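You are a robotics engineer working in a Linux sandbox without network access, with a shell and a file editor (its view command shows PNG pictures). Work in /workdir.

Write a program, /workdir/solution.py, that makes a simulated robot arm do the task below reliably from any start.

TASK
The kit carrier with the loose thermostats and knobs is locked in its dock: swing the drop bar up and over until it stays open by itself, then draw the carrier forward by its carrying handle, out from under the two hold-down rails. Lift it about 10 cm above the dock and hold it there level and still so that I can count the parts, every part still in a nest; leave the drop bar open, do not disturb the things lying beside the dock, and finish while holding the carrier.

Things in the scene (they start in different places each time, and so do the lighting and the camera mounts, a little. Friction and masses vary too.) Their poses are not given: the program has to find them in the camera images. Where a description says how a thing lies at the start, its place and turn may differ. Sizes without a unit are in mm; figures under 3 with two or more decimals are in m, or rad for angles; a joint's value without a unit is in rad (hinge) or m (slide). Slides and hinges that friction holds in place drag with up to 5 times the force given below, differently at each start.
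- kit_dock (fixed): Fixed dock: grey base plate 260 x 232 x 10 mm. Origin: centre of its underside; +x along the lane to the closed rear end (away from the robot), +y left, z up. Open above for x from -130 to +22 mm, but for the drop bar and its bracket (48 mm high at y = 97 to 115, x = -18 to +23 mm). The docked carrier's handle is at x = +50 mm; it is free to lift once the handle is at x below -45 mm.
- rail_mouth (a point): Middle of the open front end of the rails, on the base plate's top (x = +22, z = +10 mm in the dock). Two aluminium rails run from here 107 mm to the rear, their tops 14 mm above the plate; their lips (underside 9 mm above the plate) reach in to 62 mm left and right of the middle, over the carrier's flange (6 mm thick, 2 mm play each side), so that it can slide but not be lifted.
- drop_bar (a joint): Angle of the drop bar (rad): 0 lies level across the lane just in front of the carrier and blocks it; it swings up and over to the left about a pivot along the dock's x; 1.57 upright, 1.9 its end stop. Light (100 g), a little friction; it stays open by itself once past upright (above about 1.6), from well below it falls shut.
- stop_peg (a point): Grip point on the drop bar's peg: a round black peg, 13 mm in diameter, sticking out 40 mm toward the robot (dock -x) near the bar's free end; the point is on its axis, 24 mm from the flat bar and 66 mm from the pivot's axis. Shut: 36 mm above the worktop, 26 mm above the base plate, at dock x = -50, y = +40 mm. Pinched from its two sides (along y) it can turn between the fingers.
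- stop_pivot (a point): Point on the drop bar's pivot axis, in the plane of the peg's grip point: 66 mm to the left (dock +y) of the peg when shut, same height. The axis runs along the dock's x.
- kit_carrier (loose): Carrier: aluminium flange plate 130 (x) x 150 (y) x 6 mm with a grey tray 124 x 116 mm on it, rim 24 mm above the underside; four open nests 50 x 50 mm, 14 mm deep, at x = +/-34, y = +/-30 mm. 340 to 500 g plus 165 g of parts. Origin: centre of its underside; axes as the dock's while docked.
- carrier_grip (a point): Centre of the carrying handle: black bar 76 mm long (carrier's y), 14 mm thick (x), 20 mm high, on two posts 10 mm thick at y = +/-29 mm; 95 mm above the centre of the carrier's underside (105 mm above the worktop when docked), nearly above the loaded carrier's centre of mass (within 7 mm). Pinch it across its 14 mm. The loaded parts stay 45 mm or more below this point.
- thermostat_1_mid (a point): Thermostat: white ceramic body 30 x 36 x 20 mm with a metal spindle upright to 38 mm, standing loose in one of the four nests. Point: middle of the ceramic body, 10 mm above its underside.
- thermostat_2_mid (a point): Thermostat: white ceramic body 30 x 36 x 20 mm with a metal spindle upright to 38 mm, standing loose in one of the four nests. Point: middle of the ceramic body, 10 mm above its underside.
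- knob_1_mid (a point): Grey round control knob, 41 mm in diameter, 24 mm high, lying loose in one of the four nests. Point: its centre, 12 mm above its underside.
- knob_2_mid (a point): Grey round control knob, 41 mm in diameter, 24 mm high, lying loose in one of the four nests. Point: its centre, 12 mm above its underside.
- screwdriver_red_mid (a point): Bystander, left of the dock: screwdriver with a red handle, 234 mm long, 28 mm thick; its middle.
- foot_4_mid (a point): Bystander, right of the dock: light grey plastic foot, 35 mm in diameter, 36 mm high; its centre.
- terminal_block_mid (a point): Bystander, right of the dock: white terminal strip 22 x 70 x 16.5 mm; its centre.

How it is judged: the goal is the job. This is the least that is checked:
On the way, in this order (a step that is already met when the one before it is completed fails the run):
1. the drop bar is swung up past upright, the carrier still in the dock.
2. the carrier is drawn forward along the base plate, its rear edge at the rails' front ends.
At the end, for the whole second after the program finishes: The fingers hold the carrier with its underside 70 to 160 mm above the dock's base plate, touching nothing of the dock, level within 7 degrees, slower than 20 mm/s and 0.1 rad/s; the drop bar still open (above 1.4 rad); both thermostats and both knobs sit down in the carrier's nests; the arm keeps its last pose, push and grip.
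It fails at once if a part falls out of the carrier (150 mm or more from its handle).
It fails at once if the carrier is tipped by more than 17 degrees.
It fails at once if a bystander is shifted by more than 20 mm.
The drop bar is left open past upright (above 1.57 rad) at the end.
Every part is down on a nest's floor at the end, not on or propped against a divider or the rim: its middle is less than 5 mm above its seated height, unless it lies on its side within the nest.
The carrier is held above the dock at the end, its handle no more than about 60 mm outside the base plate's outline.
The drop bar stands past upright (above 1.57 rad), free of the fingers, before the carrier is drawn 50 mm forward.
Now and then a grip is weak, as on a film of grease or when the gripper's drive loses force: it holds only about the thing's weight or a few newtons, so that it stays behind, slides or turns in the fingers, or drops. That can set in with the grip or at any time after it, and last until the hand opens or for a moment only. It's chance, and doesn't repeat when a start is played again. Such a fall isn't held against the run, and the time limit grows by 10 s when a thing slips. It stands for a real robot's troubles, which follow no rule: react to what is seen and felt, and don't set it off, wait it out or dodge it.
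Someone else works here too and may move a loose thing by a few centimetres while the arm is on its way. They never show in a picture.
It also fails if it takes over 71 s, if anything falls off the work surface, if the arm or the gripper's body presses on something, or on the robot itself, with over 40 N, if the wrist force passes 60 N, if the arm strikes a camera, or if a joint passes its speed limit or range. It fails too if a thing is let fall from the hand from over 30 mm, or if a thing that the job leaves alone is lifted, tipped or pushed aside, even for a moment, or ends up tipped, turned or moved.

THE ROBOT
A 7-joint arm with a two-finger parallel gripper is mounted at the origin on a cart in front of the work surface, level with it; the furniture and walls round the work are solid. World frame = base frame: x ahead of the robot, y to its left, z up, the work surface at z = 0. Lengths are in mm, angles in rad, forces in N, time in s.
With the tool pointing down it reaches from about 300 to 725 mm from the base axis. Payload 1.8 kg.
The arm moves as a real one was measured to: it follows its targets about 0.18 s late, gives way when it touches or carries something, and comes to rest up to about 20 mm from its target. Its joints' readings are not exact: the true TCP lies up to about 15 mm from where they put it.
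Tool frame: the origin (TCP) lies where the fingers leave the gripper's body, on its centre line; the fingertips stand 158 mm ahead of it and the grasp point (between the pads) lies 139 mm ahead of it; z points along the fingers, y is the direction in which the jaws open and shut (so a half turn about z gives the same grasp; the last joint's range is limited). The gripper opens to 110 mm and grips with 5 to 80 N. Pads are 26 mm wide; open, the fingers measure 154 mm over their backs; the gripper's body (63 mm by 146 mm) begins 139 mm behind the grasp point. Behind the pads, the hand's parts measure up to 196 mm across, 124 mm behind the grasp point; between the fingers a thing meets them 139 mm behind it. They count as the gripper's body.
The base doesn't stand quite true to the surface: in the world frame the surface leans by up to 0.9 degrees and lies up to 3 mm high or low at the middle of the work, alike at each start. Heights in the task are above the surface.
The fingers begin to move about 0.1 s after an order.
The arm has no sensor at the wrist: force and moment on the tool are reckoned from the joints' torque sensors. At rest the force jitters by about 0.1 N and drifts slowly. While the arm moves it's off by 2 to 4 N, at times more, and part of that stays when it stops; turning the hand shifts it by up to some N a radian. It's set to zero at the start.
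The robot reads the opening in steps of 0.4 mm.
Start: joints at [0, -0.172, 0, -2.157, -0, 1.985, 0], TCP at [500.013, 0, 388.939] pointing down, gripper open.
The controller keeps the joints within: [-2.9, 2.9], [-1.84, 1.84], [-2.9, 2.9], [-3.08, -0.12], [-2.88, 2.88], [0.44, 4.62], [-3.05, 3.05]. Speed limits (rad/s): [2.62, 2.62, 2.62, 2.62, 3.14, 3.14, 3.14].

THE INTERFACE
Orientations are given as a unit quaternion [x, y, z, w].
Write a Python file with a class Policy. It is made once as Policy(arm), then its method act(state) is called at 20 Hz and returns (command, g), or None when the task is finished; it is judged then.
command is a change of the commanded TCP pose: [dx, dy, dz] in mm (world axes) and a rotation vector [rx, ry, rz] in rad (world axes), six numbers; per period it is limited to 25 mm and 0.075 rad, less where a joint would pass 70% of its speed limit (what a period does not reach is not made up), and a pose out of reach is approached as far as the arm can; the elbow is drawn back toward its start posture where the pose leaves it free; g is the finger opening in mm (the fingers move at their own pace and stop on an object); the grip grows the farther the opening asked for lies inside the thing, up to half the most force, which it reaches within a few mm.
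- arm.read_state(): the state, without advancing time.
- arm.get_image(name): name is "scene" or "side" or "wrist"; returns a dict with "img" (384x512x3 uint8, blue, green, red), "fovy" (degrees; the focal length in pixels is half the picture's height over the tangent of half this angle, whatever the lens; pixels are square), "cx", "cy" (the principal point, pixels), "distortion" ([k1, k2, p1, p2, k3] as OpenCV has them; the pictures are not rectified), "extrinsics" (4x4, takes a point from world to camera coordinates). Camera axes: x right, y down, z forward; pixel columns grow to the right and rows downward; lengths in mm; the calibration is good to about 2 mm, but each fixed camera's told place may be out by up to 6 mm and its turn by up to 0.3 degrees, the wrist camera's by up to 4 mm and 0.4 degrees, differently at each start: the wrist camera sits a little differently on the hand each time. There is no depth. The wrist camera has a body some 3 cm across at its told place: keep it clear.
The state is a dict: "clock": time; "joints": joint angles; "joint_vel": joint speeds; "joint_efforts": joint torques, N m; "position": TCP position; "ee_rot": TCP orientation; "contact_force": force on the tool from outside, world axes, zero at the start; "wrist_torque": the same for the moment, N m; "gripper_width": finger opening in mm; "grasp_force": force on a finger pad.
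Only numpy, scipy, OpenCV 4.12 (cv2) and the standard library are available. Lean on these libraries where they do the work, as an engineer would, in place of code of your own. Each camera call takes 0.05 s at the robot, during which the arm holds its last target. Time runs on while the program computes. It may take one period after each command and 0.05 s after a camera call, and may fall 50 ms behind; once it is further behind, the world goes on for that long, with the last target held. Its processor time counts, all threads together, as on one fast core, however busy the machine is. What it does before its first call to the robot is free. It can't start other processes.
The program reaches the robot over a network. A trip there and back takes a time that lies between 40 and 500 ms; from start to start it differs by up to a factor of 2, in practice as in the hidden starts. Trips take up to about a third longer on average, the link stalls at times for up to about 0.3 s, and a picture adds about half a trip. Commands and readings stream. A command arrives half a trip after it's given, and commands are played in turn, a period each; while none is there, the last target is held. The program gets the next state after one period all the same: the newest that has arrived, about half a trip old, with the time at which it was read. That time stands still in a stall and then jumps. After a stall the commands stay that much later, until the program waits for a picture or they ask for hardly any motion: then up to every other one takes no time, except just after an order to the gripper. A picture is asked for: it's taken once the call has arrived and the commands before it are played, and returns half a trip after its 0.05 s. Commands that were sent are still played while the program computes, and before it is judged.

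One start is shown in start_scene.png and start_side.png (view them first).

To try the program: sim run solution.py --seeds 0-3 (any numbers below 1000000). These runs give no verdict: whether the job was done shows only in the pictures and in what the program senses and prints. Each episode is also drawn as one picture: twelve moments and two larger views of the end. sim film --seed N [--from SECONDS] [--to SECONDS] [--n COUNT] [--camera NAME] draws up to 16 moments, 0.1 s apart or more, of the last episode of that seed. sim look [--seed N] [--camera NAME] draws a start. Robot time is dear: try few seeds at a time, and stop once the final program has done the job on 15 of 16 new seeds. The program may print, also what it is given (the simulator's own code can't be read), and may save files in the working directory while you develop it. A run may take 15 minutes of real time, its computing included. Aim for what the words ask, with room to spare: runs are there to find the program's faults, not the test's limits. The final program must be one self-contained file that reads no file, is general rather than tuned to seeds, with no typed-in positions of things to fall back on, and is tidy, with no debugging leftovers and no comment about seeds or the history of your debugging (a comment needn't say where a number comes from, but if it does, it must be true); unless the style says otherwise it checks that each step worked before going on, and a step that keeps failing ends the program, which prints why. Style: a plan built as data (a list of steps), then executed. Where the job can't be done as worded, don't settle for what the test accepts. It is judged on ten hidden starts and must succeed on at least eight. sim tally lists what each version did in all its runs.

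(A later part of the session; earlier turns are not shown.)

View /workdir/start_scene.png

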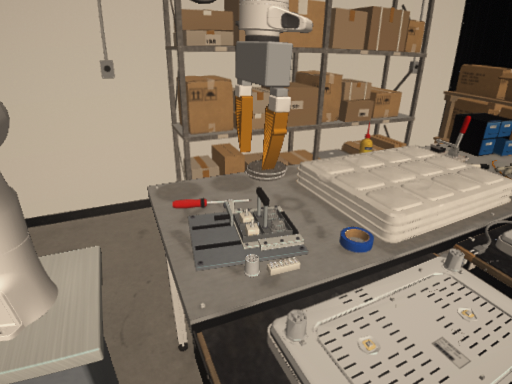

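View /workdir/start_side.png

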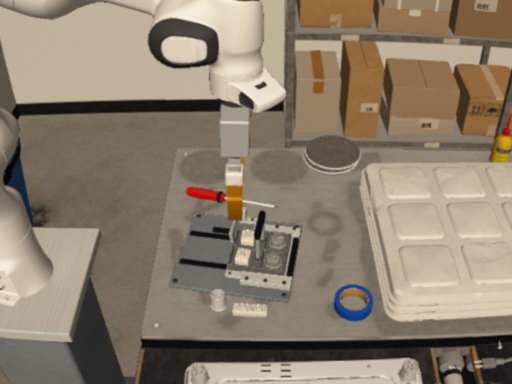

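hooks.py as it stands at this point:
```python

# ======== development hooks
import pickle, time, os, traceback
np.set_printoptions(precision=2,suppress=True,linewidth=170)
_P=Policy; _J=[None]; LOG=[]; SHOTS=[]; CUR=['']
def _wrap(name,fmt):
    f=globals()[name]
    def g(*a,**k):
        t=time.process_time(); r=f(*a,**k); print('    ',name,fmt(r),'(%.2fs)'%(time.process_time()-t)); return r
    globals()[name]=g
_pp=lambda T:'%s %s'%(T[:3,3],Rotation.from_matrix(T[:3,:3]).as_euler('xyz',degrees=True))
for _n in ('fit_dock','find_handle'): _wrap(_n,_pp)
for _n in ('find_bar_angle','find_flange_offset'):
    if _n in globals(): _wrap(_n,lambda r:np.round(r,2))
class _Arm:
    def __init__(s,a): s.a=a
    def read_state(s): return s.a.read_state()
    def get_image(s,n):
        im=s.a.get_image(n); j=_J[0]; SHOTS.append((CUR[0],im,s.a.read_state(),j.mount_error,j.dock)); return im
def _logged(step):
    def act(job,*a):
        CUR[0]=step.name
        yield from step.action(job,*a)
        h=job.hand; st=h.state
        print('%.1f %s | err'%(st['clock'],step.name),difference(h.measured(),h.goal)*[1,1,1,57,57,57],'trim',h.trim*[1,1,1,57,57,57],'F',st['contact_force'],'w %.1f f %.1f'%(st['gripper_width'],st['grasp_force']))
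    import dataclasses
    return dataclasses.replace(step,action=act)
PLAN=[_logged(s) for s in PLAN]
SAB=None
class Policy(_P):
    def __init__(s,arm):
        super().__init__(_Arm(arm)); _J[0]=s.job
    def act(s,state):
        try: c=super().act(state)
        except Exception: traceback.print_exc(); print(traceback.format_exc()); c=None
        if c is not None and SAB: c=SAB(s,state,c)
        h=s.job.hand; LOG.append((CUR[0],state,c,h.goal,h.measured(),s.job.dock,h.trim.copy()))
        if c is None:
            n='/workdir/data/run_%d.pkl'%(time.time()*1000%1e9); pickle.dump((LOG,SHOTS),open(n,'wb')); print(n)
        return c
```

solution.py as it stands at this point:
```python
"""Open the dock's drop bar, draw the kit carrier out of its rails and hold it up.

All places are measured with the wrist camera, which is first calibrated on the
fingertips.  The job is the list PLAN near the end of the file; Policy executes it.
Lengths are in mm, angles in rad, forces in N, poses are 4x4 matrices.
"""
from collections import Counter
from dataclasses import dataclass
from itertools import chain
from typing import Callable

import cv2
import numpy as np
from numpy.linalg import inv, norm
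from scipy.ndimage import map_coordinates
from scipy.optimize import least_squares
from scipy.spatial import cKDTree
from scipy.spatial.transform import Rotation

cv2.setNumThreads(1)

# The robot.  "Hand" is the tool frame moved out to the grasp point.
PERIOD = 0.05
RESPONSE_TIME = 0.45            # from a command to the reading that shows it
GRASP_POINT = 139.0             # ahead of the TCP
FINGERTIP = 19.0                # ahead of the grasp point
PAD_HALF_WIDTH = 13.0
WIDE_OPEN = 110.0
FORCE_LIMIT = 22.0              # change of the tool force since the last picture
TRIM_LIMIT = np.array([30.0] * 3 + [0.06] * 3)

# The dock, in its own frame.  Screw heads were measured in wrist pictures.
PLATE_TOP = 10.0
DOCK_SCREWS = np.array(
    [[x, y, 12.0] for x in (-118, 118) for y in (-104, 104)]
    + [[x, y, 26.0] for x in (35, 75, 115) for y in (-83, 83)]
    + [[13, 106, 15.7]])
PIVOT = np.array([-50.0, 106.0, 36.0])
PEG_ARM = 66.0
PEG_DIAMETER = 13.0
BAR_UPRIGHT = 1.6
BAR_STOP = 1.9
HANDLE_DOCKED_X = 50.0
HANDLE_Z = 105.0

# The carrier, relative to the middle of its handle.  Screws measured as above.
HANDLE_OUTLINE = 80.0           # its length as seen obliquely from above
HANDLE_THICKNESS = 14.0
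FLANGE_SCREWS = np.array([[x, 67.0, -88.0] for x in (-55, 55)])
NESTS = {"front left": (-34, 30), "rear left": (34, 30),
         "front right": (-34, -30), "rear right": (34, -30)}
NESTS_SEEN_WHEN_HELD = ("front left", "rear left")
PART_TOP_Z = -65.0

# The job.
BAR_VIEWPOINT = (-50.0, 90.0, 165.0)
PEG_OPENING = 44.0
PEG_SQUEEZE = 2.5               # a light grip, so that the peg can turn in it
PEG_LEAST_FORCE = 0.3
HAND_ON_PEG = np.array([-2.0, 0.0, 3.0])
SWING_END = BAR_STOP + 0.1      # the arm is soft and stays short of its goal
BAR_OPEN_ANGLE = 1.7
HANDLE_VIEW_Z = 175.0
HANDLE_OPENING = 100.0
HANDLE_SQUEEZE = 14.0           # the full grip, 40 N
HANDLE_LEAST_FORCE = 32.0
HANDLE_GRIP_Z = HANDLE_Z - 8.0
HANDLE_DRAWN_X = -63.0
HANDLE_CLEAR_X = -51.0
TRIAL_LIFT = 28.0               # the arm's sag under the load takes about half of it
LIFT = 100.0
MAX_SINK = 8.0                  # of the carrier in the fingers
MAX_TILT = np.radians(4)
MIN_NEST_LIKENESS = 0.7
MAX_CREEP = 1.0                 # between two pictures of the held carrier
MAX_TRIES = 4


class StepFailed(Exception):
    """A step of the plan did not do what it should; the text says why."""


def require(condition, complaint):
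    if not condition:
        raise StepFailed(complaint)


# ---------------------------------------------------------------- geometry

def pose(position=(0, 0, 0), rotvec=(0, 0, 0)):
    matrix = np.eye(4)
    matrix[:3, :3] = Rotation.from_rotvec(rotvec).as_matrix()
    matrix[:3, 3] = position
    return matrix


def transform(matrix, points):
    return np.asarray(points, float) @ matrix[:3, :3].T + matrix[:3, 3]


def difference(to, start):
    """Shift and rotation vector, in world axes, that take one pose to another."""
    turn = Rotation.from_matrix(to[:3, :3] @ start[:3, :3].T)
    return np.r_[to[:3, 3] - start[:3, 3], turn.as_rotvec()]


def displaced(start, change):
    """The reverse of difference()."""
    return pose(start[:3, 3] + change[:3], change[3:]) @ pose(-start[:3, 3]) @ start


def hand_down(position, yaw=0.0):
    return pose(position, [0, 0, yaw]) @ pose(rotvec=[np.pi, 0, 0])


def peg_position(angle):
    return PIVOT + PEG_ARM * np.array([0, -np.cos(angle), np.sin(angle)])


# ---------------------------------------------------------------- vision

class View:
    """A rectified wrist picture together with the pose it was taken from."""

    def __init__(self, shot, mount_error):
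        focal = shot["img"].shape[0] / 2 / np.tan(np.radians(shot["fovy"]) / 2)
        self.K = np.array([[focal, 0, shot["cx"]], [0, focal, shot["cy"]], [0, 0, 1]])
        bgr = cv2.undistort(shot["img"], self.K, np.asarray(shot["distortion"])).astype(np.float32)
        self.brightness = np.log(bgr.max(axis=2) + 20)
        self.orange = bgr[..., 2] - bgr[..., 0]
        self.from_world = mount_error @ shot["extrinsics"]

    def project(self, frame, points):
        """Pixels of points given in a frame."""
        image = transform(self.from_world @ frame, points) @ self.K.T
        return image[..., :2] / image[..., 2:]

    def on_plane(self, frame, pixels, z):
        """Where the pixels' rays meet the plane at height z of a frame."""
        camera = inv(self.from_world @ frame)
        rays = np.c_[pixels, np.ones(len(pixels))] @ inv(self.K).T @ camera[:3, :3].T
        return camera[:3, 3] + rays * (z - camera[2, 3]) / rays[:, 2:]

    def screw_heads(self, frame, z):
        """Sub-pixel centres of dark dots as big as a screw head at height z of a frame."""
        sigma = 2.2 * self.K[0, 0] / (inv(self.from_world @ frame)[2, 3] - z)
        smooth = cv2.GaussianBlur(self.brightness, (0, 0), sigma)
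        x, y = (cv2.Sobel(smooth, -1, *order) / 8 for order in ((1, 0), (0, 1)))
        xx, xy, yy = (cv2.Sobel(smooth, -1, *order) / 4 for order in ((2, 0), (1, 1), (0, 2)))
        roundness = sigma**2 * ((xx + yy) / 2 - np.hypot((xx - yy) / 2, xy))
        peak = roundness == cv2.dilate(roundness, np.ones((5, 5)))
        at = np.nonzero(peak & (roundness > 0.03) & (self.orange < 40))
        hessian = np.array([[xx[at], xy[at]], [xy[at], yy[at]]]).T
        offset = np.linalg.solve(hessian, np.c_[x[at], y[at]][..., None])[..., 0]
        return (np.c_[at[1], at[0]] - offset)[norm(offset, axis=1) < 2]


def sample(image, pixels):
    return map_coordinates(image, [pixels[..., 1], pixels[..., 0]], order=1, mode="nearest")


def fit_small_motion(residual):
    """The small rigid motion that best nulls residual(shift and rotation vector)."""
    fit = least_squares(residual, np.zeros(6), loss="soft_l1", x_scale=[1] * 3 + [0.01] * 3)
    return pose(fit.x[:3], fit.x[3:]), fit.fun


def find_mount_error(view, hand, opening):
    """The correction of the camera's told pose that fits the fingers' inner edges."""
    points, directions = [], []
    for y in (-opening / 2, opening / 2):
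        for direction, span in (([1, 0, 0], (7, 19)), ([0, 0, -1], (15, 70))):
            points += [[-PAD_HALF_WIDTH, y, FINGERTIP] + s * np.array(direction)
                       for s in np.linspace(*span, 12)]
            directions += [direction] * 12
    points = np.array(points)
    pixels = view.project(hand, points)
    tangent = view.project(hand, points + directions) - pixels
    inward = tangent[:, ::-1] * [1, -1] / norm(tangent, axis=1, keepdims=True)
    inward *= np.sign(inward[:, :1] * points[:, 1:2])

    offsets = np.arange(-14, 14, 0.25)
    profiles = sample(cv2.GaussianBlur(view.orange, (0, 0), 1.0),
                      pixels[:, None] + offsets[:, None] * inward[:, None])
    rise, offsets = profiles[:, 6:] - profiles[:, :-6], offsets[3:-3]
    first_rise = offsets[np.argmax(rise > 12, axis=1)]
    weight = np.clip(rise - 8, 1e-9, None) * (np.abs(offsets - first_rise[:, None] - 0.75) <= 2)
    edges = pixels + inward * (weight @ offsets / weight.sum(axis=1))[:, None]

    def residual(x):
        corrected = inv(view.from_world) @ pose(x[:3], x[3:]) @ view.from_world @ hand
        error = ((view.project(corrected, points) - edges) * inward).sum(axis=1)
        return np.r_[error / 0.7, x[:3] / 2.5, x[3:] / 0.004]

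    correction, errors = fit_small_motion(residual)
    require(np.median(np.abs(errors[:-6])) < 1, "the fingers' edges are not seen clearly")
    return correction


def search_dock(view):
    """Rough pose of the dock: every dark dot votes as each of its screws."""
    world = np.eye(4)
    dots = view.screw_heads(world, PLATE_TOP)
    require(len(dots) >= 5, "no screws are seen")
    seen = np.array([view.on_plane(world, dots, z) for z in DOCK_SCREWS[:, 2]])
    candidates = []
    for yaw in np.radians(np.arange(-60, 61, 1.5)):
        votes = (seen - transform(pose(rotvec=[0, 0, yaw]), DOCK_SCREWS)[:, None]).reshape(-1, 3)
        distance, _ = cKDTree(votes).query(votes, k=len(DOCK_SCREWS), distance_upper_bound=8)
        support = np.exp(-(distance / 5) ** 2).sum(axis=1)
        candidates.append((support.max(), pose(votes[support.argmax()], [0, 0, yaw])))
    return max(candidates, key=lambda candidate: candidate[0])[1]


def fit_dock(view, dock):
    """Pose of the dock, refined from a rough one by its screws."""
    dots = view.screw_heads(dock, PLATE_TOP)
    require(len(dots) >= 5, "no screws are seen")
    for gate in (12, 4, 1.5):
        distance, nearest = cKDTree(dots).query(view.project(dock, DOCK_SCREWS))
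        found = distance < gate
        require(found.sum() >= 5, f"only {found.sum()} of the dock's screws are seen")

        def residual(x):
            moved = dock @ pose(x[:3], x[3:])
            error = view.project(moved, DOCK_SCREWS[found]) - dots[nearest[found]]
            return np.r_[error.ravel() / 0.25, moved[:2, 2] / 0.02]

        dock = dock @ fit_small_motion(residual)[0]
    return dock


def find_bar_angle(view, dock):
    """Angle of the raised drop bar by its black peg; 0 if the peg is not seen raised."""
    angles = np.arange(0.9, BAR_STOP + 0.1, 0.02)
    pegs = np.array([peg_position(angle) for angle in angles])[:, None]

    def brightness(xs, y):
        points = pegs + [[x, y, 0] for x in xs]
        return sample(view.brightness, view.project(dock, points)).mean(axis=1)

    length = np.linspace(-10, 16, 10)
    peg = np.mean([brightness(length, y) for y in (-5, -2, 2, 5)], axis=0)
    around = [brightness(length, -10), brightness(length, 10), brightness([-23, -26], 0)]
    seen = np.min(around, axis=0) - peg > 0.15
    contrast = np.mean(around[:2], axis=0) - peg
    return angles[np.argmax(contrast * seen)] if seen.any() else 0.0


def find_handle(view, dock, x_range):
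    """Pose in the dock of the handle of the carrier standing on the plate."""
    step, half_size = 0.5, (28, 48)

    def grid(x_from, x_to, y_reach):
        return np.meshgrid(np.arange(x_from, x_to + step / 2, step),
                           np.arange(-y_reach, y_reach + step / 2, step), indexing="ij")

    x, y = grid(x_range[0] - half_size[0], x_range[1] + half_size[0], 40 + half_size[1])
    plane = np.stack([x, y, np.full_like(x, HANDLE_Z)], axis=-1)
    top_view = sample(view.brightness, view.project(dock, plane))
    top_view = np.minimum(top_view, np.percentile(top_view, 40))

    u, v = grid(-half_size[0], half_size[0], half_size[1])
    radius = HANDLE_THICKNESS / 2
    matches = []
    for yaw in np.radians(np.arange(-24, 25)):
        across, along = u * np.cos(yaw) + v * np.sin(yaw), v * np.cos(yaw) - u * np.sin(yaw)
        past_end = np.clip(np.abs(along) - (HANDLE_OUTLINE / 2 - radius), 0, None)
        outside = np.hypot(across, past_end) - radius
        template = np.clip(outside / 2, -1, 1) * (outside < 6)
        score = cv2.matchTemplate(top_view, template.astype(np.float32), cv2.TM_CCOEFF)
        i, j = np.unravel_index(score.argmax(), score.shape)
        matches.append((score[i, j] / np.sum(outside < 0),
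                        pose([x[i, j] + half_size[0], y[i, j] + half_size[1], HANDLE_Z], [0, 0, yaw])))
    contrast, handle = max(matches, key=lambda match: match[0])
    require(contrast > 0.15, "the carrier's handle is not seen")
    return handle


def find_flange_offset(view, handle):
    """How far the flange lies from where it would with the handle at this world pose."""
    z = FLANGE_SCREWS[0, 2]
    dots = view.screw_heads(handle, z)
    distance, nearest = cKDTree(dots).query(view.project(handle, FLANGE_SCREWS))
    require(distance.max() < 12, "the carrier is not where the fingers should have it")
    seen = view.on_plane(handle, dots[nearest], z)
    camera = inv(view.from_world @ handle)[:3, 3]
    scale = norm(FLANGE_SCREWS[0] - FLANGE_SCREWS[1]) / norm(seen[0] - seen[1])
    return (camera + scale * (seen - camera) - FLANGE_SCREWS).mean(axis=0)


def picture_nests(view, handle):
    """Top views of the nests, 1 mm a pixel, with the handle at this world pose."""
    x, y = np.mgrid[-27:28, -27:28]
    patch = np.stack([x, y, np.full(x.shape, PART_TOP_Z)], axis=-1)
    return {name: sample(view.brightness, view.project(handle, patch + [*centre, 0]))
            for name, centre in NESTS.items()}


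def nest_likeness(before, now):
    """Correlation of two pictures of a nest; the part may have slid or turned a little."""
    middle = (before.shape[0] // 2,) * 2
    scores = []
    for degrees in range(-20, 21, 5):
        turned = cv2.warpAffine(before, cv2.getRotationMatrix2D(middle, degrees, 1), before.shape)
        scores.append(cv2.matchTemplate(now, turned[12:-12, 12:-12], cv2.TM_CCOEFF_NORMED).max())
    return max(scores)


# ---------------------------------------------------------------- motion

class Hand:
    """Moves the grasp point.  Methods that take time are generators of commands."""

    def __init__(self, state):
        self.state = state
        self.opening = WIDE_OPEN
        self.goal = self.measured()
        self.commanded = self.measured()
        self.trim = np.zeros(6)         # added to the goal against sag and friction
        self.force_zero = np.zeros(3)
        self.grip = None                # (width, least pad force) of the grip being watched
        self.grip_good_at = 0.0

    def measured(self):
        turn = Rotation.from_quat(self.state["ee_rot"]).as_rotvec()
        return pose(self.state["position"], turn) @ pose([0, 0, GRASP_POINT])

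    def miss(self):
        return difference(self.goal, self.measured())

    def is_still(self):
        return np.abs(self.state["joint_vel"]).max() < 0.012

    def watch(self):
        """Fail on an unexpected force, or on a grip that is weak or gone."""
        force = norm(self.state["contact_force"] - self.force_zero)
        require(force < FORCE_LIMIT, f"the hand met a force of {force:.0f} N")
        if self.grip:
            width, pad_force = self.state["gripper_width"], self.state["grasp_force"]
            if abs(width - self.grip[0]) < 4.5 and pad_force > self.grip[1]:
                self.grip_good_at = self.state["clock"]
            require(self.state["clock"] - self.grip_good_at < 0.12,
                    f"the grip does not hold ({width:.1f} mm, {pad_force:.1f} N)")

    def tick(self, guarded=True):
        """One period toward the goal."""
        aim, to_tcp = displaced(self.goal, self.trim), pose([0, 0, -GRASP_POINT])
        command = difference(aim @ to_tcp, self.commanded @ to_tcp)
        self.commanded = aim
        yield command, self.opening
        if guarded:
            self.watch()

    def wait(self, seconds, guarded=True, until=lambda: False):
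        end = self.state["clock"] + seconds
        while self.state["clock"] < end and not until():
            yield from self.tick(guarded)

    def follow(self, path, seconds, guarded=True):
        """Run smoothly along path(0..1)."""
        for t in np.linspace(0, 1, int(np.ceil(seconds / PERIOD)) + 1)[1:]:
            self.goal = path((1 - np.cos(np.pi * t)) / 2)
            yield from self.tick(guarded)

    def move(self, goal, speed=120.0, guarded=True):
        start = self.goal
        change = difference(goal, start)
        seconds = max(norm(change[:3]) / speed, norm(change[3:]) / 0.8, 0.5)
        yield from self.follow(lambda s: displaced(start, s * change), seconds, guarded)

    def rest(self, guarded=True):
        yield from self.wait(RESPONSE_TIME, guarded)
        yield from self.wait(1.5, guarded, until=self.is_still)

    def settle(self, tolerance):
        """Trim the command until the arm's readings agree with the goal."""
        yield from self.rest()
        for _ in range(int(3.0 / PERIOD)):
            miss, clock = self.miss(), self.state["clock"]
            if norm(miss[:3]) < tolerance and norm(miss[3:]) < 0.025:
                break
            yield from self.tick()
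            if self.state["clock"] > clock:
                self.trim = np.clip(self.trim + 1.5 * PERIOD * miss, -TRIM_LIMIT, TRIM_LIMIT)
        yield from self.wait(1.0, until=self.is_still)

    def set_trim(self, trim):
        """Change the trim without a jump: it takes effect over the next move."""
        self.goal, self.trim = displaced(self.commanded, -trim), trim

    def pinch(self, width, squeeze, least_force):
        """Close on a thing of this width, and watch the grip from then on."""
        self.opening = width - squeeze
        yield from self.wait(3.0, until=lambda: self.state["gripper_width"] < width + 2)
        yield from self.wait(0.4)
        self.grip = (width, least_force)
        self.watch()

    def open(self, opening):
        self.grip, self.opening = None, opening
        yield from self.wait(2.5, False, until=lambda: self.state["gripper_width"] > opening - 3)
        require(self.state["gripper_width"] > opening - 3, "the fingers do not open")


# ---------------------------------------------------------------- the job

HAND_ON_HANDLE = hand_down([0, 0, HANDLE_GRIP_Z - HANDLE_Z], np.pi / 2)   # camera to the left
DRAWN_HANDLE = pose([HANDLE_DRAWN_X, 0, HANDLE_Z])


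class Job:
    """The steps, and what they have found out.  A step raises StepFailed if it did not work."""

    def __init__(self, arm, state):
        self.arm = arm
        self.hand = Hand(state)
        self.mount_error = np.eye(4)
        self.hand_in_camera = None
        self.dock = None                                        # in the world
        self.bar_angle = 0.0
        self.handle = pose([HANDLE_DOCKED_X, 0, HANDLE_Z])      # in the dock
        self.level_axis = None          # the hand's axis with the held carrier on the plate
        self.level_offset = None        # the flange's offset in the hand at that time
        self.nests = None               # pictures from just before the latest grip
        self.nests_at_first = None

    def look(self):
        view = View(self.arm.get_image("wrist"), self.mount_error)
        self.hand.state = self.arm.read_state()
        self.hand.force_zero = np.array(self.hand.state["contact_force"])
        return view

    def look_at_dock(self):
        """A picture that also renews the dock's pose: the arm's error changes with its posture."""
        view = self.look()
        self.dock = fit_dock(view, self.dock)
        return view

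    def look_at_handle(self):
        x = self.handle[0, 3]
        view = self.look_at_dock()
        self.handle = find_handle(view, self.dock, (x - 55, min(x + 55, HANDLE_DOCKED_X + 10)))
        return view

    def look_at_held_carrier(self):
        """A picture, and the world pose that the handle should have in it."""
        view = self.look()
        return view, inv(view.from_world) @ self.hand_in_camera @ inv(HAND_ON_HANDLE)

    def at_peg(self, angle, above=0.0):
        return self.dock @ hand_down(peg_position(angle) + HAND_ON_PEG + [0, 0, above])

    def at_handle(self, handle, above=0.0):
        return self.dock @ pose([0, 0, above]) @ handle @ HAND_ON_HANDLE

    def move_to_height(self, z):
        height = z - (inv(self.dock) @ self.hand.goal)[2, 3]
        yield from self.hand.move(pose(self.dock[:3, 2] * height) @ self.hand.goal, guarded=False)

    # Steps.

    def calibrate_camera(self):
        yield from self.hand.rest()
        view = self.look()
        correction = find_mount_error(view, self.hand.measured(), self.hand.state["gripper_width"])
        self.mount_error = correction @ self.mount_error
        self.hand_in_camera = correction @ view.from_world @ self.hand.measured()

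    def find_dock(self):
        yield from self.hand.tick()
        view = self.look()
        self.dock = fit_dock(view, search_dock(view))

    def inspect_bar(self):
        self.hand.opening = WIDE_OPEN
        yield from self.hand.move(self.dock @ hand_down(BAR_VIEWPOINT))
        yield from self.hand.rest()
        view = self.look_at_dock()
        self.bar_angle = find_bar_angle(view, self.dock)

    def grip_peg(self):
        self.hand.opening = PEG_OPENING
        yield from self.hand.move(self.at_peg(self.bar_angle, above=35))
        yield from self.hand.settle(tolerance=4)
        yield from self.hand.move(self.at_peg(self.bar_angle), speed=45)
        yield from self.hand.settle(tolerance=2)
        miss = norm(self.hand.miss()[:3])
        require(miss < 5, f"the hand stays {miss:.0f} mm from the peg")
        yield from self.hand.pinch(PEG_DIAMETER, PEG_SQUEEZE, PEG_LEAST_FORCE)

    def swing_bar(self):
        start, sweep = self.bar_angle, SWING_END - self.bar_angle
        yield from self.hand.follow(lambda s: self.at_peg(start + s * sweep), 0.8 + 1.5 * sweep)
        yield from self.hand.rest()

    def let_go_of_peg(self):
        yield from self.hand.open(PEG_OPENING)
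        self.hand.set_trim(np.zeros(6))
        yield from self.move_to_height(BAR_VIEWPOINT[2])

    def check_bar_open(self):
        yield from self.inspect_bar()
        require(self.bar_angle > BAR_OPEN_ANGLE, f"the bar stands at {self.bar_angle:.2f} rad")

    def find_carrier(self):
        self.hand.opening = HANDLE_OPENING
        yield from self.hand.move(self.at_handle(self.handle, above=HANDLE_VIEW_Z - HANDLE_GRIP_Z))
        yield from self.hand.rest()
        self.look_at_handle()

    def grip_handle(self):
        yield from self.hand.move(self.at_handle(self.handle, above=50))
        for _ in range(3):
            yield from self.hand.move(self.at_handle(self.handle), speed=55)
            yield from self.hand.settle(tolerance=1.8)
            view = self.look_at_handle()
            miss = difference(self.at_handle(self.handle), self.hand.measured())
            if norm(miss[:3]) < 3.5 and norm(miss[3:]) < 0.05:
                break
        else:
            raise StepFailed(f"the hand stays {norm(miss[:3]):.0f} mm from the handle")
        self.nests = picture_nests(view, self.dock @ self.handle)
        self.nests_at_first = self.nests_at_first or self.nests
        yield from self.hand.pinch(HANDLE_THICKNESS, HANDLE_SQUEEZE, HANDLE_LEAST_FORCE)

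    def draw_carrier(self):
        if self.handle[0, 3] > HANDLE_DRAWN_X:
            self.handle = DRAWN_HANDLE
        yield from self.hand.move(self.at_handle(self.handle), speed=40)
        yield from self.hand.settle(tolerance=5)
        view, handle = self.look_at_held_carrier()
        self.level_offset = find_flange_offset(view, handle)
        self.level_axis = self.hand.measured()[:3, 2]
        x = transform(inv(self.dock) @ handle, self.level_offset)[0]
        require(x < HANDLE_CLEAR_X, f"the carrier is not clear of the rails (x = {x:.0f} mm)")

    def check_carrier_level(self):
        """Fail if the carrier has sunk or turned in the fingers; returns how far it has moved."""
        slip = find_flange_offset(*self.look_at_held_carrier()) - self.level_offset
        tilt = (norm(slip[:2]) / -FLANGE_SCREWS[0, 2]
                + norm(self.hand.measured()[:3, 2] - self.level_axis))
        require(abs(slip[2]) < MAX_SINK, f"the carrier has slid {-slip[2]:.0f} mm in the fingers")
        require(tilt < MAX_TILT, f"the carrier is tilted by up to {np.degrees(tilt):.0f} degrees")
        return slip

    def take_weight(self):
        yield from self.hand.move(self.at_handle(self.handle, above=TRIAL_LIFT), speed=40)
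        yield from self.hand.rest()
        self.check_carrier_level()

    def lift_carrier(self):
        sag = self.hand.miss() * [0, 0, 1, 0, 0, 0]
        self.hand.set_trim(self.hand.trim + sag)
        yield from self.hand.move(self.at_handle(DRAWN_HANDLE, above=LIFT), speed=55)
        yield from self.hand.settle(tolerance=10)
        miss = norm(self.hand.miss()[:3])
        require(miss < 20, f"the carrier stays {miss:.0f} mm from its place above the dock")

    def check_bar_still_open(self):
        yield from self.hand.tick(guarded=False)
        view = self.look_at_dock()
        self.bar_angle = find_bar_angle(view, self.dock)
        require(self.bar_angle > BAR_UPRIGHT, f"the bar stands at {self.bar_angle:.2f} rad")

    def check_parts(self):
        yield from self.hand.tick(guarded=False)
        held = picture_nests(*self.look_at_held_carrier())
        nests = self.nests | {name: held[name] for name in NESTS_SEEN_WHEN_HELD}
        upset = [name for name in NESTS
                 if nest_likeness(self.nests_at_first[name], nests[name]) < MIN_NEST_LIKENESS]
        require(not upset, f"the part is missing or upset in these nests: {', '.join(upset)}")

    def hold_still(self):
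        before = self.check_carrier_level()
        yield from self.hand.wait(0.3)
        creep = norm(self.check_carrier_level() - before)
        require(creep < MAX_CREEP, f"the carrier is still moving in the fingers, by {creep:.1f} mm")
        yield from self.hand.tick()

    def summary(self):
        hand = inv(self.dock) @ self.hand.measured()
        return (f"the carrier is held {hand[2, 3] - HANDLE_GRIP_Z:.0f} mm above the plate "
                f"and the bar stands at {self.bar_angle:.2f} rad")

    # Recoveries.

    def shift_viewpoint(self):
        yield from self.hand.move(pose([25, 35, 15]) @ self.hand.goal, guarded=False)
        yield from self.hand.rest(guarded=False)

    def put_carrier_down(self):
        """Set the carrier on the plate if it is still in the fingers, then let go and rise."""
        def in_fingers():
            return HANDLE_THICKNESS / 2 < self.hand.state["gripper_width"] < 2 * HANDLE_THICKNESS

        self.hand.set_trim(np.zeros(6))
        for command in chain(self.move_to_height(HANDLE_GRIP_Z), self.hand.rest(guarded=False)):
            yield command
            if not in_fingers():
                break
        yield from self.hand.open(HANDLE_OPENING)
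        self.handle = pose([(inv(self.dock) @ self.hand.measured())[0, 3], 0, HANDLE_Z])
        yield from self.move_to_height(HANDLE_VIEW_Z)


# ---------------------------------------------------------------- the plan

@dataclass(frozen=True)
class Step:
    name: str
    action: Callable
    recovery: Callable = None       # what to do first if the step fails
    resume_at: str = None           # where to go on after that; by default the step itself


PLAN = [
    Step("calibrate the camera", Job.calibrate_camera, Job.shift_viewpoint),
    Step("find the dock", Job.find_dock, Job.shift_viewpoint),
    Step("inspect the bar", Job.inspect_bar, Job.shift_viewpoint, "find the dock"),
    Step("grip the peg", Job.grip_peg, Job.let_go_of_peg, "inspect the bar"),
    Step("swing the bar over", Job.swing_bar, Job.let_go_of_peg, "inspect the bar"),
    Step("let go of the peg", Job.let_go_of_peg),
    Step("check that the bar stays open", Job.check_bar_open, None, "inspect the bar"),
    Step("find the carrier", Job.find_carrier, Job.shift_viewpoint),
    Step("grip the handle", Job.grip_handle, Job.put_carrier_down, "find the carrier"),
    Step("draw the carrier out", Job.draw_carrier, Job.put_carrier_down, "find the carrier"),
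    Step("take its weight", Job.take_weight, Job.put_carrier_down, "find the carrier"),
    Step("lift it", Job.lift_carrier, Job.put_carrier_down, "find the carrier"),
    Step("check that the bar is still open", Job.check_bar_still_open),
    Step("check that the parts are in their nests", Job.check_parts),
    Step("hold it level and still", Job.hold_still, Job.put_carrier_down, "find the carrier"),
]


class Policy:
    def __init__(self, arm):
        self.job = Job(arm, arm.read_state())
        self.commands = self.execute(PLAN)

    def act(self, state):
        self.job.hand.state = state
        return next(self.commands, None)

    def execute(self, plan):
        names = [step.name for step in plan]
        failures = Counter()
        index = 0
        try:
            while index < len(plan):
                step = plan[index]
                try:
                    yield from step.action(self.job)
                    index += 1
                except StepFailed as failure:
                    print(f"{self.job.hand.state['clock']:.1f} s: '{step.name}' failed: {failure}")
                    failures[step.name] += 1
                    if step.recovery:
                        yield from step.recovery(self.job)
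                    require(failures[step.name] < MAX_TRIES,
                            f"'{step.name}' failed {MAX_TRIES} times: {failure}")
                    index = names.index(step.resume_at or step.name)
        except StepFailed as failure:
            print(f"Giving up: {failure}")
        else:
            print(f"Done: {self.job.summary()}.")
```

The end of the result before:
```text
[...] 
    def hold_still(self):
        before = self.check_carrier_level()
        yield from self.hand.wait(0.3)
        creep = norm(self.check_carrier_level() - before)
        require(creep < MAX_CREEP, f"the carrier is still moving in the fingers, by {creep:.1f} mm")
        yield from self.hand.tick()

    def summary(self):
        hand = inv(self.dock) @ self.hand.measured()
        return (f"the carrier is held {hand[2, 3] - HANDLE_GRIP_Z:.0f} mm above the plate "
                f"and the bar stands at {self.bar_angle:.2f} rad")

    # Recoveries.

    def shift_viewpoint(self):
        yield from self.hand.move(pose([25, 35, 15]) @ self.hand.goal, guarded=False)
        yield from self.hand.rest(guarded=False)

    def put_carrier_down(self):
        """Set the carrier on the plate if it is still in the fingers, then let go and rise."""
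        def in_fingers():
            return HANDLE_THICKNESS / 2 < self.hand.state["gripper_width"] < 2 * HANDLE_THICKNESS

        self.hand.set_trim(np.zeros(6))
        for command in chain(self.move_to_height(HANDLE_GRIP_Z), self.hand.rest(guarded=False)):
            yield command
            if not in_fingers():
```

```bash
cd /workdir; python3 - <<'E'
s=open('solution.py').read()
def rep(a,b):
    global s
    assert s.count(a)==1,a
    s=s.replace(a,b)
rep('''        matches.append((score[i, j] / np.sum(outside < 0),
                        pose([x[i, j] + half_size[0], y[i, j] + half_size[1], HANDLE_Z], [0, 0, yaw])))
''','''        centre = [x[i, j] + half_size[0], y[i, j] + half_size[1], HANDLE_Z]
        matches.append((score[i, j] / np.sum(outside < 0), pose(centre, [0, 0, yaw])))
''')
a=s.index("class Job:"); b=s.index("    def summary")
s=s[:a]+'''class Job:
    """The steps, and what they have found out.  A step raises StepFailed if it did not work."""

    def __init__(self, arm, state):
        self.arm = arm
        self.hand = Hand(state)
        self.view = None                # the latest picture
        self.mount_error = np.eye(4)
        self.hand_in_camera = None
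        self.dock = None                                        # in the world
        self.bar_angle = 0.0
        self.handle = pose([HANDLE_DOCKED_X, 0, HANDLE_Z])      # in the dock
        self.level_axis = None          # the hand's axis with the held carrier on the plate
        self.level_offset = None        # the flange's offset in the hand at that time
        self.nests = None               # pictures from just before the latest grip
        self.nests_at_first = None

    def look(self):
        self.view = View(self.arm.get_image("wrist"), self.mount_error)
        self.hand.state = self.arm.read_state()
        self.hand.force_zero = np.array(self.hand.state["contact_force"])

    def look_at_dock(self):
        """Also renews the dock's pose, because the arm's error changes with its posture."""
        self.look()
        self.dock = fit_dock(self.view, self.dock)

    def look_at_handle(self):
        self.look_at_dock()
        x = self.handle[0, 3]
        x_range = (x - 55, min(x + 55, HANDLE_DOCKED_X + 10))
        self.handle = find_handle(self.view, self.dock, x_range)

    def held_handle(self):
        """The world pose that a well held handle had when the latest picture was taken."""
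        return inv(self.view.from_world) @ self.hand_in_camera @ inv(HAND_ON_HANDLE)

    def look_for_slip(self):
        """How far the carrier has moved in the fingers; fails if it has sunk or tilted."""
        self.look()
        slip = find_flange_offset(self.view, self.held_handle()) - self.level_offset
        tilt = (norm(slip[:2]) / -FLANGE_SCREWS[0, 2]
                + norm(self.hand.measured()[:3, 2] - self.level_axis))
        require(abs(slip[2]) < MAX_SINK, f"the carrier has slid {-slip[2]:.0f} mm in the fingers")
        require(tilt < MAX_TILT, f"the carrier is tilted by up to {np.degrees(tilt):.0f} degrees")
        return slip

    def at_peg(self, angle, above=0.0):
        return self.dock @ hand_down(peg_position(angle) + HAND_ON_PEG + [0, 0, above])

    def at_handle(self, handle, above=0.0):
        return self.dock @ pose([0, 0, above]) @ handle @ HAND_ON_HANDLE

    def move_to_height(self, z):
        height = z - (inv(self.dock) @ self.hand.goal)[2, 3]
        yield from self.hand.move(pose(self.dock[:3, 2] * height) @ self.hand.goal, guarded=False)

    # Steps.  Those that move the robot are generators of commands.

    def calibrate_camera(self):
        yield from self.hand.rest()
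        self.look()
        hand = self.hand.measured()
        correction = find_mount_error(self.view, hand, self.hand.state["gripper_width"])
        self.mount_error = correction @ self.mount_error
        self.hand_in_camera = correction @ self.view.from_world @ hand

    def find_dock(self):
        self.look()
        self.dock = fit_dock(self.view, search_dock(self.view))

    def inspect_bar(self):
        self.hand.opening = WIDE_OPEN
        yield from self.hand.move(self.dock @ hand_down(BAR_VIEWPOINT))
        yield from self.hand.rest()
        self.look_at_dock()
        self.bar_angle = find_bar_angle(self.view, self.dock)

    def grip_peg(self):
        self.hand.opening = PEG_OPENING
        yield from self.hand.move(self.at_peg(self.bar_angle, above=35))
        yield from self.hand.settle(tolerance=4)
        yield from self.hand.move(self.at_peg(self.bar_angle), speed=45)
        yield from self.hand.settle(tolerance=2)
        miss = norm(self.hand.miss()[:3])
        require(miss < 5, f"the hand stays {miss:.0f} mm from the peg")
        yield from self.hand.pinch(PEG_DIAMETER, PEG_SQUEEZE, PEG_LEAST_FORCE)

    def swing_bar(self):
        start, sweep = self.bar_angle, SWING_END - self.bar_angle
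        yield from self.hand.follow(lambda s: self.at_peg(start + s * sweep), 0.8 + 1.5 * sweep)
        yield from self.hand.rest()

    def let_go_of_peg(self):
        yield from self.hand.open(PEG_OPENING)
        self.hand.set_trim(np.zeros(6))
        yield from self.move_to_height(BAR_VIEWPOINT[2])

    def check_bar_open(self):
        yield from self.inspect_bar()
        require(self.bar_angle > BAR_OPEN_ANGLE, f"the bar stands at {self.bar_angle:.2f} rad")

    def find_carrier(self):
        self.hand.opening = HANDLE_OPENING
        yield from self.hand.move(self.at_handle(self.handle, above=HANDLE_VIEW_Z - HANDLE_GRIP_Z))
        yield from self.hand.rest()
        self.look_at_handle()

    def grip_handle(self):
        yield from self.hand.move(self.at_handle(self.handle, above=50))
        for _ in range(3):
            yield from self.hand.move(self.at_handle(self.handle), speed=55)
            yield from self.hand.settle(tolerance=1.8)
            self.look_at_handle()
            miss = difference(self.at_handle(self.handle), self.hand.measured())
            if norm(miss[:3]) < 3.5 and norm(miss[3:]) < 0.05:
                break
        else:
            raise StepFailed(f"the hand stays {norm(miss[:3]):.0f} mm from the handle")
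        self.nests = picture_nests(self.view, self.dock @ self.handle)
        self.nests_at_first = self.nests_at_first or self.nests
        yield from self.hand.pinch(HANDLE_THICKNESS, HANDLE_SQUEEZE, HANDLE_LEAST_FORCE)

    def draw_carrier(self):
        if self.handle[0, 3] > HANDLE_DRAWN_X:
            self.handle = DRAWN_HANDLE
        yield from self.hand.move(self.at_handle(self.handle), speed=40)
        yield from self.hand.settle(tolerance=5)
        self.look()
        self.level_offset = find_flange_offset(self.view, self.held_handle())
        self.level_axis = self.hand.measured()[:3, 2]
        x = transform(inv(self.dock) @ self.held_handle(), self.level_offset)[0]
        require(x < HANDLE_CLEAR_X, f"the carrier is not clear of the rails (x = {x:.0f} mm)")

    def take_weight(self):
        yield from self.hand.move(self.at_handle(self.handle, above=TRIAL_LIFT), speed=40)
        yield from self.hand.rest()
        self.look_for_slip()

    def lift_carrier(self):
        sag = self.hand.miss() * [0, 0, 1, 0, 0, 0]
        self.hand.set_trim(self.hand.trim + sag)
        yield from self.hand.move(self.at_handle(DRAWN_HANDLE, above=LIFT), speed=55)
        yield from self.hand.settle(tolerance=10)
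        miss = norm(self.hand.miss()[:3])
        require(miss < 20, f"the carrier stays {miss:.0f} mm from its place above the dock")

    def hold_still(self):
        before = self.look_for_slip()
        yield from self.hand.wait(0.3)
        creep = norm(self.look_for_slip() - before)
        require(creep < MAX_CREEP, f"the carrier is still moving in the fingers, by {creep:.1f} mm")
        yield from self.hand.tick()

    def check_bar_still_open(self):
        self.dock = fit_dock(self.view, self.dock)
        self.bar_angle = find_bar_angle(self.view, self.dock)
        require(self.bar_angle > BAR_UPRIGHT, f"the bar stands at {self.bar_angle:.2f} rad")

    def check_parts(self):
        held = picture_nests(self.view, self.held_handle())
        nests = self.nests | {name: held[name] for name in NESTS_SEEN_WHEN_HELD}
        upset = [name for name in NESTS
                 if nest_likeness(self.nests_at_first[name], nests[name]) < MIN_NEST_LIKENESS]
        require(not upset, f"the part is missing or upset in these nests: {', '.join(upset)}")

'''+s[b:]
rep("MAX_TRIES = 4\n","")
rep('''by default the step itself
''','''by default the step itself
    tries: int = 4
''')
rep('''    Step("check that the bar is still open", Job.check_bar_still_open),
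    Step("check that the parts are in their nests", Job.check_parts),
''','')
rep('''Job.hold_still, Job.put_carrier_down, "find the carrier"),
''','''Job.hold_still, Job.put_carrier_down, "find the carrier"),
    Step("check that the bar is still open", Job.check_bar_still_open, tries=1),
    Step("check that the parts are in their nests", Job.check_parts, tries=1),
''')
rep("yield from step.action(self.job)","yield from step.action(self.job) or ()")
rep('''                    require(failures[step.name] < MAX_TRIES,
                            f"'{step.name}' failed {MAX_TRIES} times: {failure}")
''','''                    require(failures[step.name] < step.tries, f"'{step.name}': {failure}")
''')
open('solution.py','w').write(s)
E
sed -i 's/yield from step.action(job,\*a)/yield from step.action(job,*a) or ()/' hooks.py
sed -n '/^    def summary/,$p' solution.py; sim run solution.py --seeds 100-103
```

```text
    def summary(self):
        hand = inv(self.dock) @ self.hand.measured()
        return (f"the carrier is held {hand[2, 3] - HANDLE_GRIP_Z:.0f} mm above the plate "
                f"and the bar stands at {self.bar_angle:.2f} rad")

    # Recoveries.

    def shift_viewpoint(self):
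        yield from self.hand.move(pose([25, 35, 15]) @ self.hand.goal, guarded=False)
        yield from self.hand.rest(guarded=False)

    def put_carrier_down(self):
        """Set the carrier on the plate if it is still in the fingers, then let go and rise."""
        def in_fingers():
            return HANDLE_THICKNESS / 2 < self.hand.state["gripper_width"] < 2 * HANDLE_THICKNESS

        self.hand.set_trim(np.zeros(6))
        for command in chain(self.move_to_height(HANDLE_GRIP_Z), self.hand.rest(guarded=False)):
            yield command
            if not in_fingers():
                break
        yield from self.hand.open(HANDLE_OPENING)
        self.handle = pose([(inv(self.dock) @ self.hand.measured())[0, 3], 0, HANDLE_Z])
        yield from self.move_to_height(HANDLE_VIEW_Z)


# ---------------------------------------------------------------- the plan

@dataclass(frozen=True)
class Step:
    name: str
    action: Callable
    recovery: Callable = None       # what to do first if the step fails
    resume_at: str = None           # where to go on after that; by default the step itself
    tries: int = 4


PLAN = [
    Step("calibrate the camera", Job.calibrate_camera, Job.shift_viewpoint),
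    Step("find the dock", Job.find_dock, Job.shift_viewpoint),
    Step("inspect the bar", Job.inspect_bar, Job.shift_viewpoint, "find the dock"),
    Step("grip the peg", Job.grip_peg, Job.let_go_of_peg, "inspect the bar"),
    Step("swing the bar over", Job.swing_bar, Job.let_go_of_peg, "inspect the bar"),
    Step("let go of the peg", Job.let_go_of_peg),
    Step("check that the bar stays open", Job.check_bar_open, None, "inspect the bar"),
    Step("find the carrier", Job.find_carrier, Job.shift_viewpoint),
    Step("grip the handle", Job.grip_handle, Job.put_carrier_down, "find the carrier"),
    Step("draw the carrier out", Job.draw_carrier, Job.put_carrier_down, "find the carrier"),
    Step("take its weight", Job.take_weight, Job.put_carrier_down, "find the carrier"),
    Step("lift it", Job.lift_carrier, Job.put_carrier_down, "find the carrier"),
    Step("hold it level and still", Job.hold_still, Job.put_carrier_down, "find the carrier"),
    Step("check that the bar is still open", Job.check_bar_still_open, tries=1),
    Step("check that the parts are in their nests", Job.check_parts, tries=1),
]


class Policy:
    def __init__(self, arm):
        self.job = Job(arm, arm.read_state())
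        self.commands = self.execute(PLAN)

    def act(self, state):
        self.job.hand.state = state
        return next(self.commands, None)

    def execute(self, plan):
        names = [step.name for step in plan]
        failures = Counter()
        index = 0
        try:
            while index < len(plan):
                step = plan[index]
                try:
                    yield from step.action(self.job) or ()
                    index += 1
                except StepFailed as failure:
                    print(f"{self.job.hand.state['clock']:.1f} s: '{step.name}' failed: {failure}")
                    failures[step.name] += 1
                    if step.recovery:
                        yield from step.recovery(self.job)
                    require(failures[step.name] < step.tries, f"'{step.name}': {failure}")
                    index = names.index(step.resume_at or step.name)
        except StepFailed as failure:
            print(f"Giving up: {failure}")
        else:
            print(f"Done: {self.job.summary()}.")
seed 100: ran (32.83 s, 0.33 s of it while the program computed)
  peaks (forces smoothed over 0.04 s; joint_speed as a share of its limit): {'wrist_N': 8.59, 'joint_speed': 0.45}
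  printed:
    Done: the carrier is held 97 mm above the plate and the bar stands at 1.90 rad.
seed 101: ran (41.26 s, 0.59 s of it while the program computed)
  peaks (forces smoothed over 0.04 s; joint_speed as a share of its limit): {'wrist_N': 8.82, 'joint_speed': 0.45}
  printed:
    23.9 s: 'grip the handle' failed: the grip does not hold (13.2 mm, 8.9 N)
    Done: the carrier is held 96 mm above the plate and the bar stands at 1.86 rad.
seed 102: ran (33.85 s, 0.33 s of it while the program computed)
  peaks (forces smoothed over 0.04 s; joint_speed as a share of its limit): {'wrist_N': 8.32, 'joint_speed': 0.45}
  printed:
    Done: the carrier is held 96 mm above the plate and the bar stands at 1.90 rad.
seed 103: ran (33.52 s, 0.32 s of it while the program computed)
  peaks (forces smoothed over 0.04 s; joint_speed as a share of its limit): {'wrist_N': 8.24, 'joint_speed': 0.44}
  printed:
    Done: the carrier is held 96 mm above the plate and the bar stands at 1.86 rad.
seed 100 drawn, picture: /workdir/pics/film_13_100.png
seed 101 drawn, picture: /workdir/pics/film_13_101.png
seed 102 drawn, picture: /workdir/pics/film_13_102.png
seed 103 drawn, picture: /workdir/pics/film_13_103.png
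4 run
```

View /workdir/pics/film_13_101.png

```bash
cd /workdir; sim run solution.py --seeds 104-109
```

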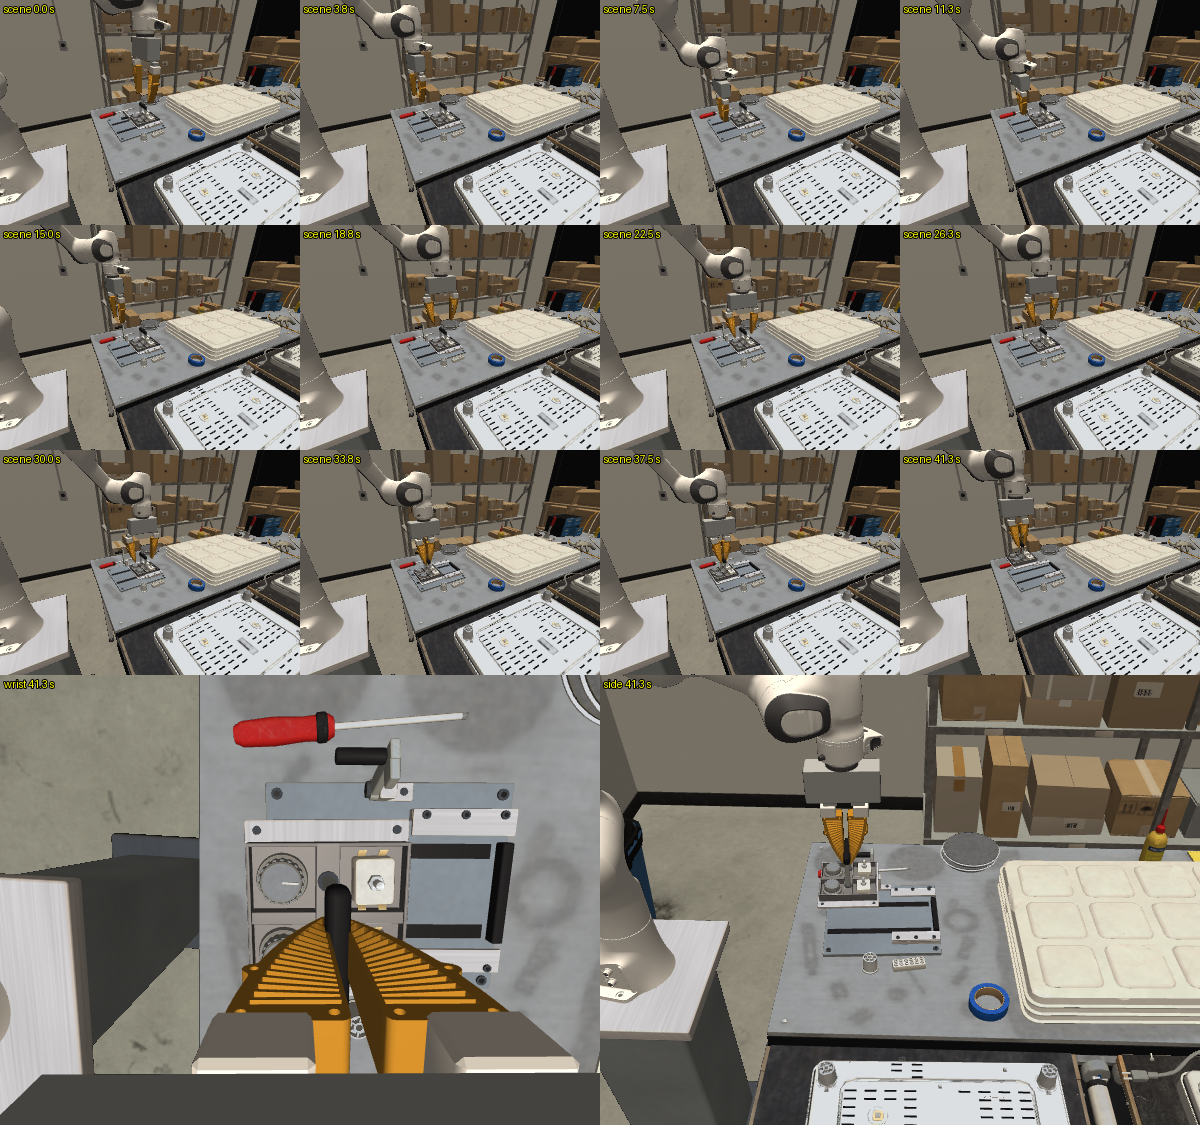

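```text
seed 104: ran (32.4 s, 0.33 s of it while the program computed)
  peaks (forces smoothed over 0.04 s; joint_speed as a share of its limit): {'wrist_N': 8.13, 'joint_speed': 0.46}
  printed:
    Done: the carrier is held 96 mm above the plate and the bar stands at 1.90 rad.
seed 105: ran (34.43 s, 0.37 s of it while the program computed)
  peaks (forces smoothed over 0.04 s; joint_speed as a share of its limit): {'wrist_N': 8.87, 'joint_speed': 0.44}
  printed:
    Done: the carrier is held 96 mm above the plate and the bar stands at 1.84 rad.
seed 106: ran (32.36 s, 0.33 s of it while the program computed)
  peaks (forces smoothed over 0.04 s; joint_speed as a share of its limit): {'wrist_N': 7.79, 'joint_speed': 0.44}
  printed:
    Done: the carrier is held 96 mm above the plate and the bar stands at 1.88 rad.
seed 107: ran (32.31 s, 0.37 s of it while the program computed)
  peaks (forces smoothed over 0.04 s; joint_speed as a share of its limit): {'wrist_N': 9.31, 'joint_speed': 0.44}
  printed:
    Done: the carrier is held 96 mm above the plate and the bar stands at 1.80 rad.
seed 108: ran (32.52 s, 0.33 s of it while the program computed)
  peaks (forces smoothed over 0.04 s; joint_speed as a share of its limit): {'wrist_N': 8.32, 'joint_speed': 0.45}
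  printed:
    Done: the carrier is held 97 mm above the plate and the bar stands at 1.90 rad.
seed 109: ran (32.36 s, 0.34 s of it while the program computed)
  peaks (forces smoothed over 0.04 s; joint_speed as a share of its limit): {'wrist_N': 8.45, 'joint_speed': 0.45}
  printed:
    Done: the carrier is held 96 mm above the plate and the bar stands at 1.90 rad.
seed 104 drawn, picture: /workdir/pics/film_19_104.png
seed 105 drawn, picture: /workdir/pics/film_19_105.png
seed 106 drawn, picture: /workdir/pics/film_19_106.png
seed 107 drawn, picture: /workdir/pics/film_19_107.png
seed 108 drawn, picture: /workdir/pics/film_19_108.png
seed 109 drawn, picture: /workdir/pics/film_19_109.png
6 run
```

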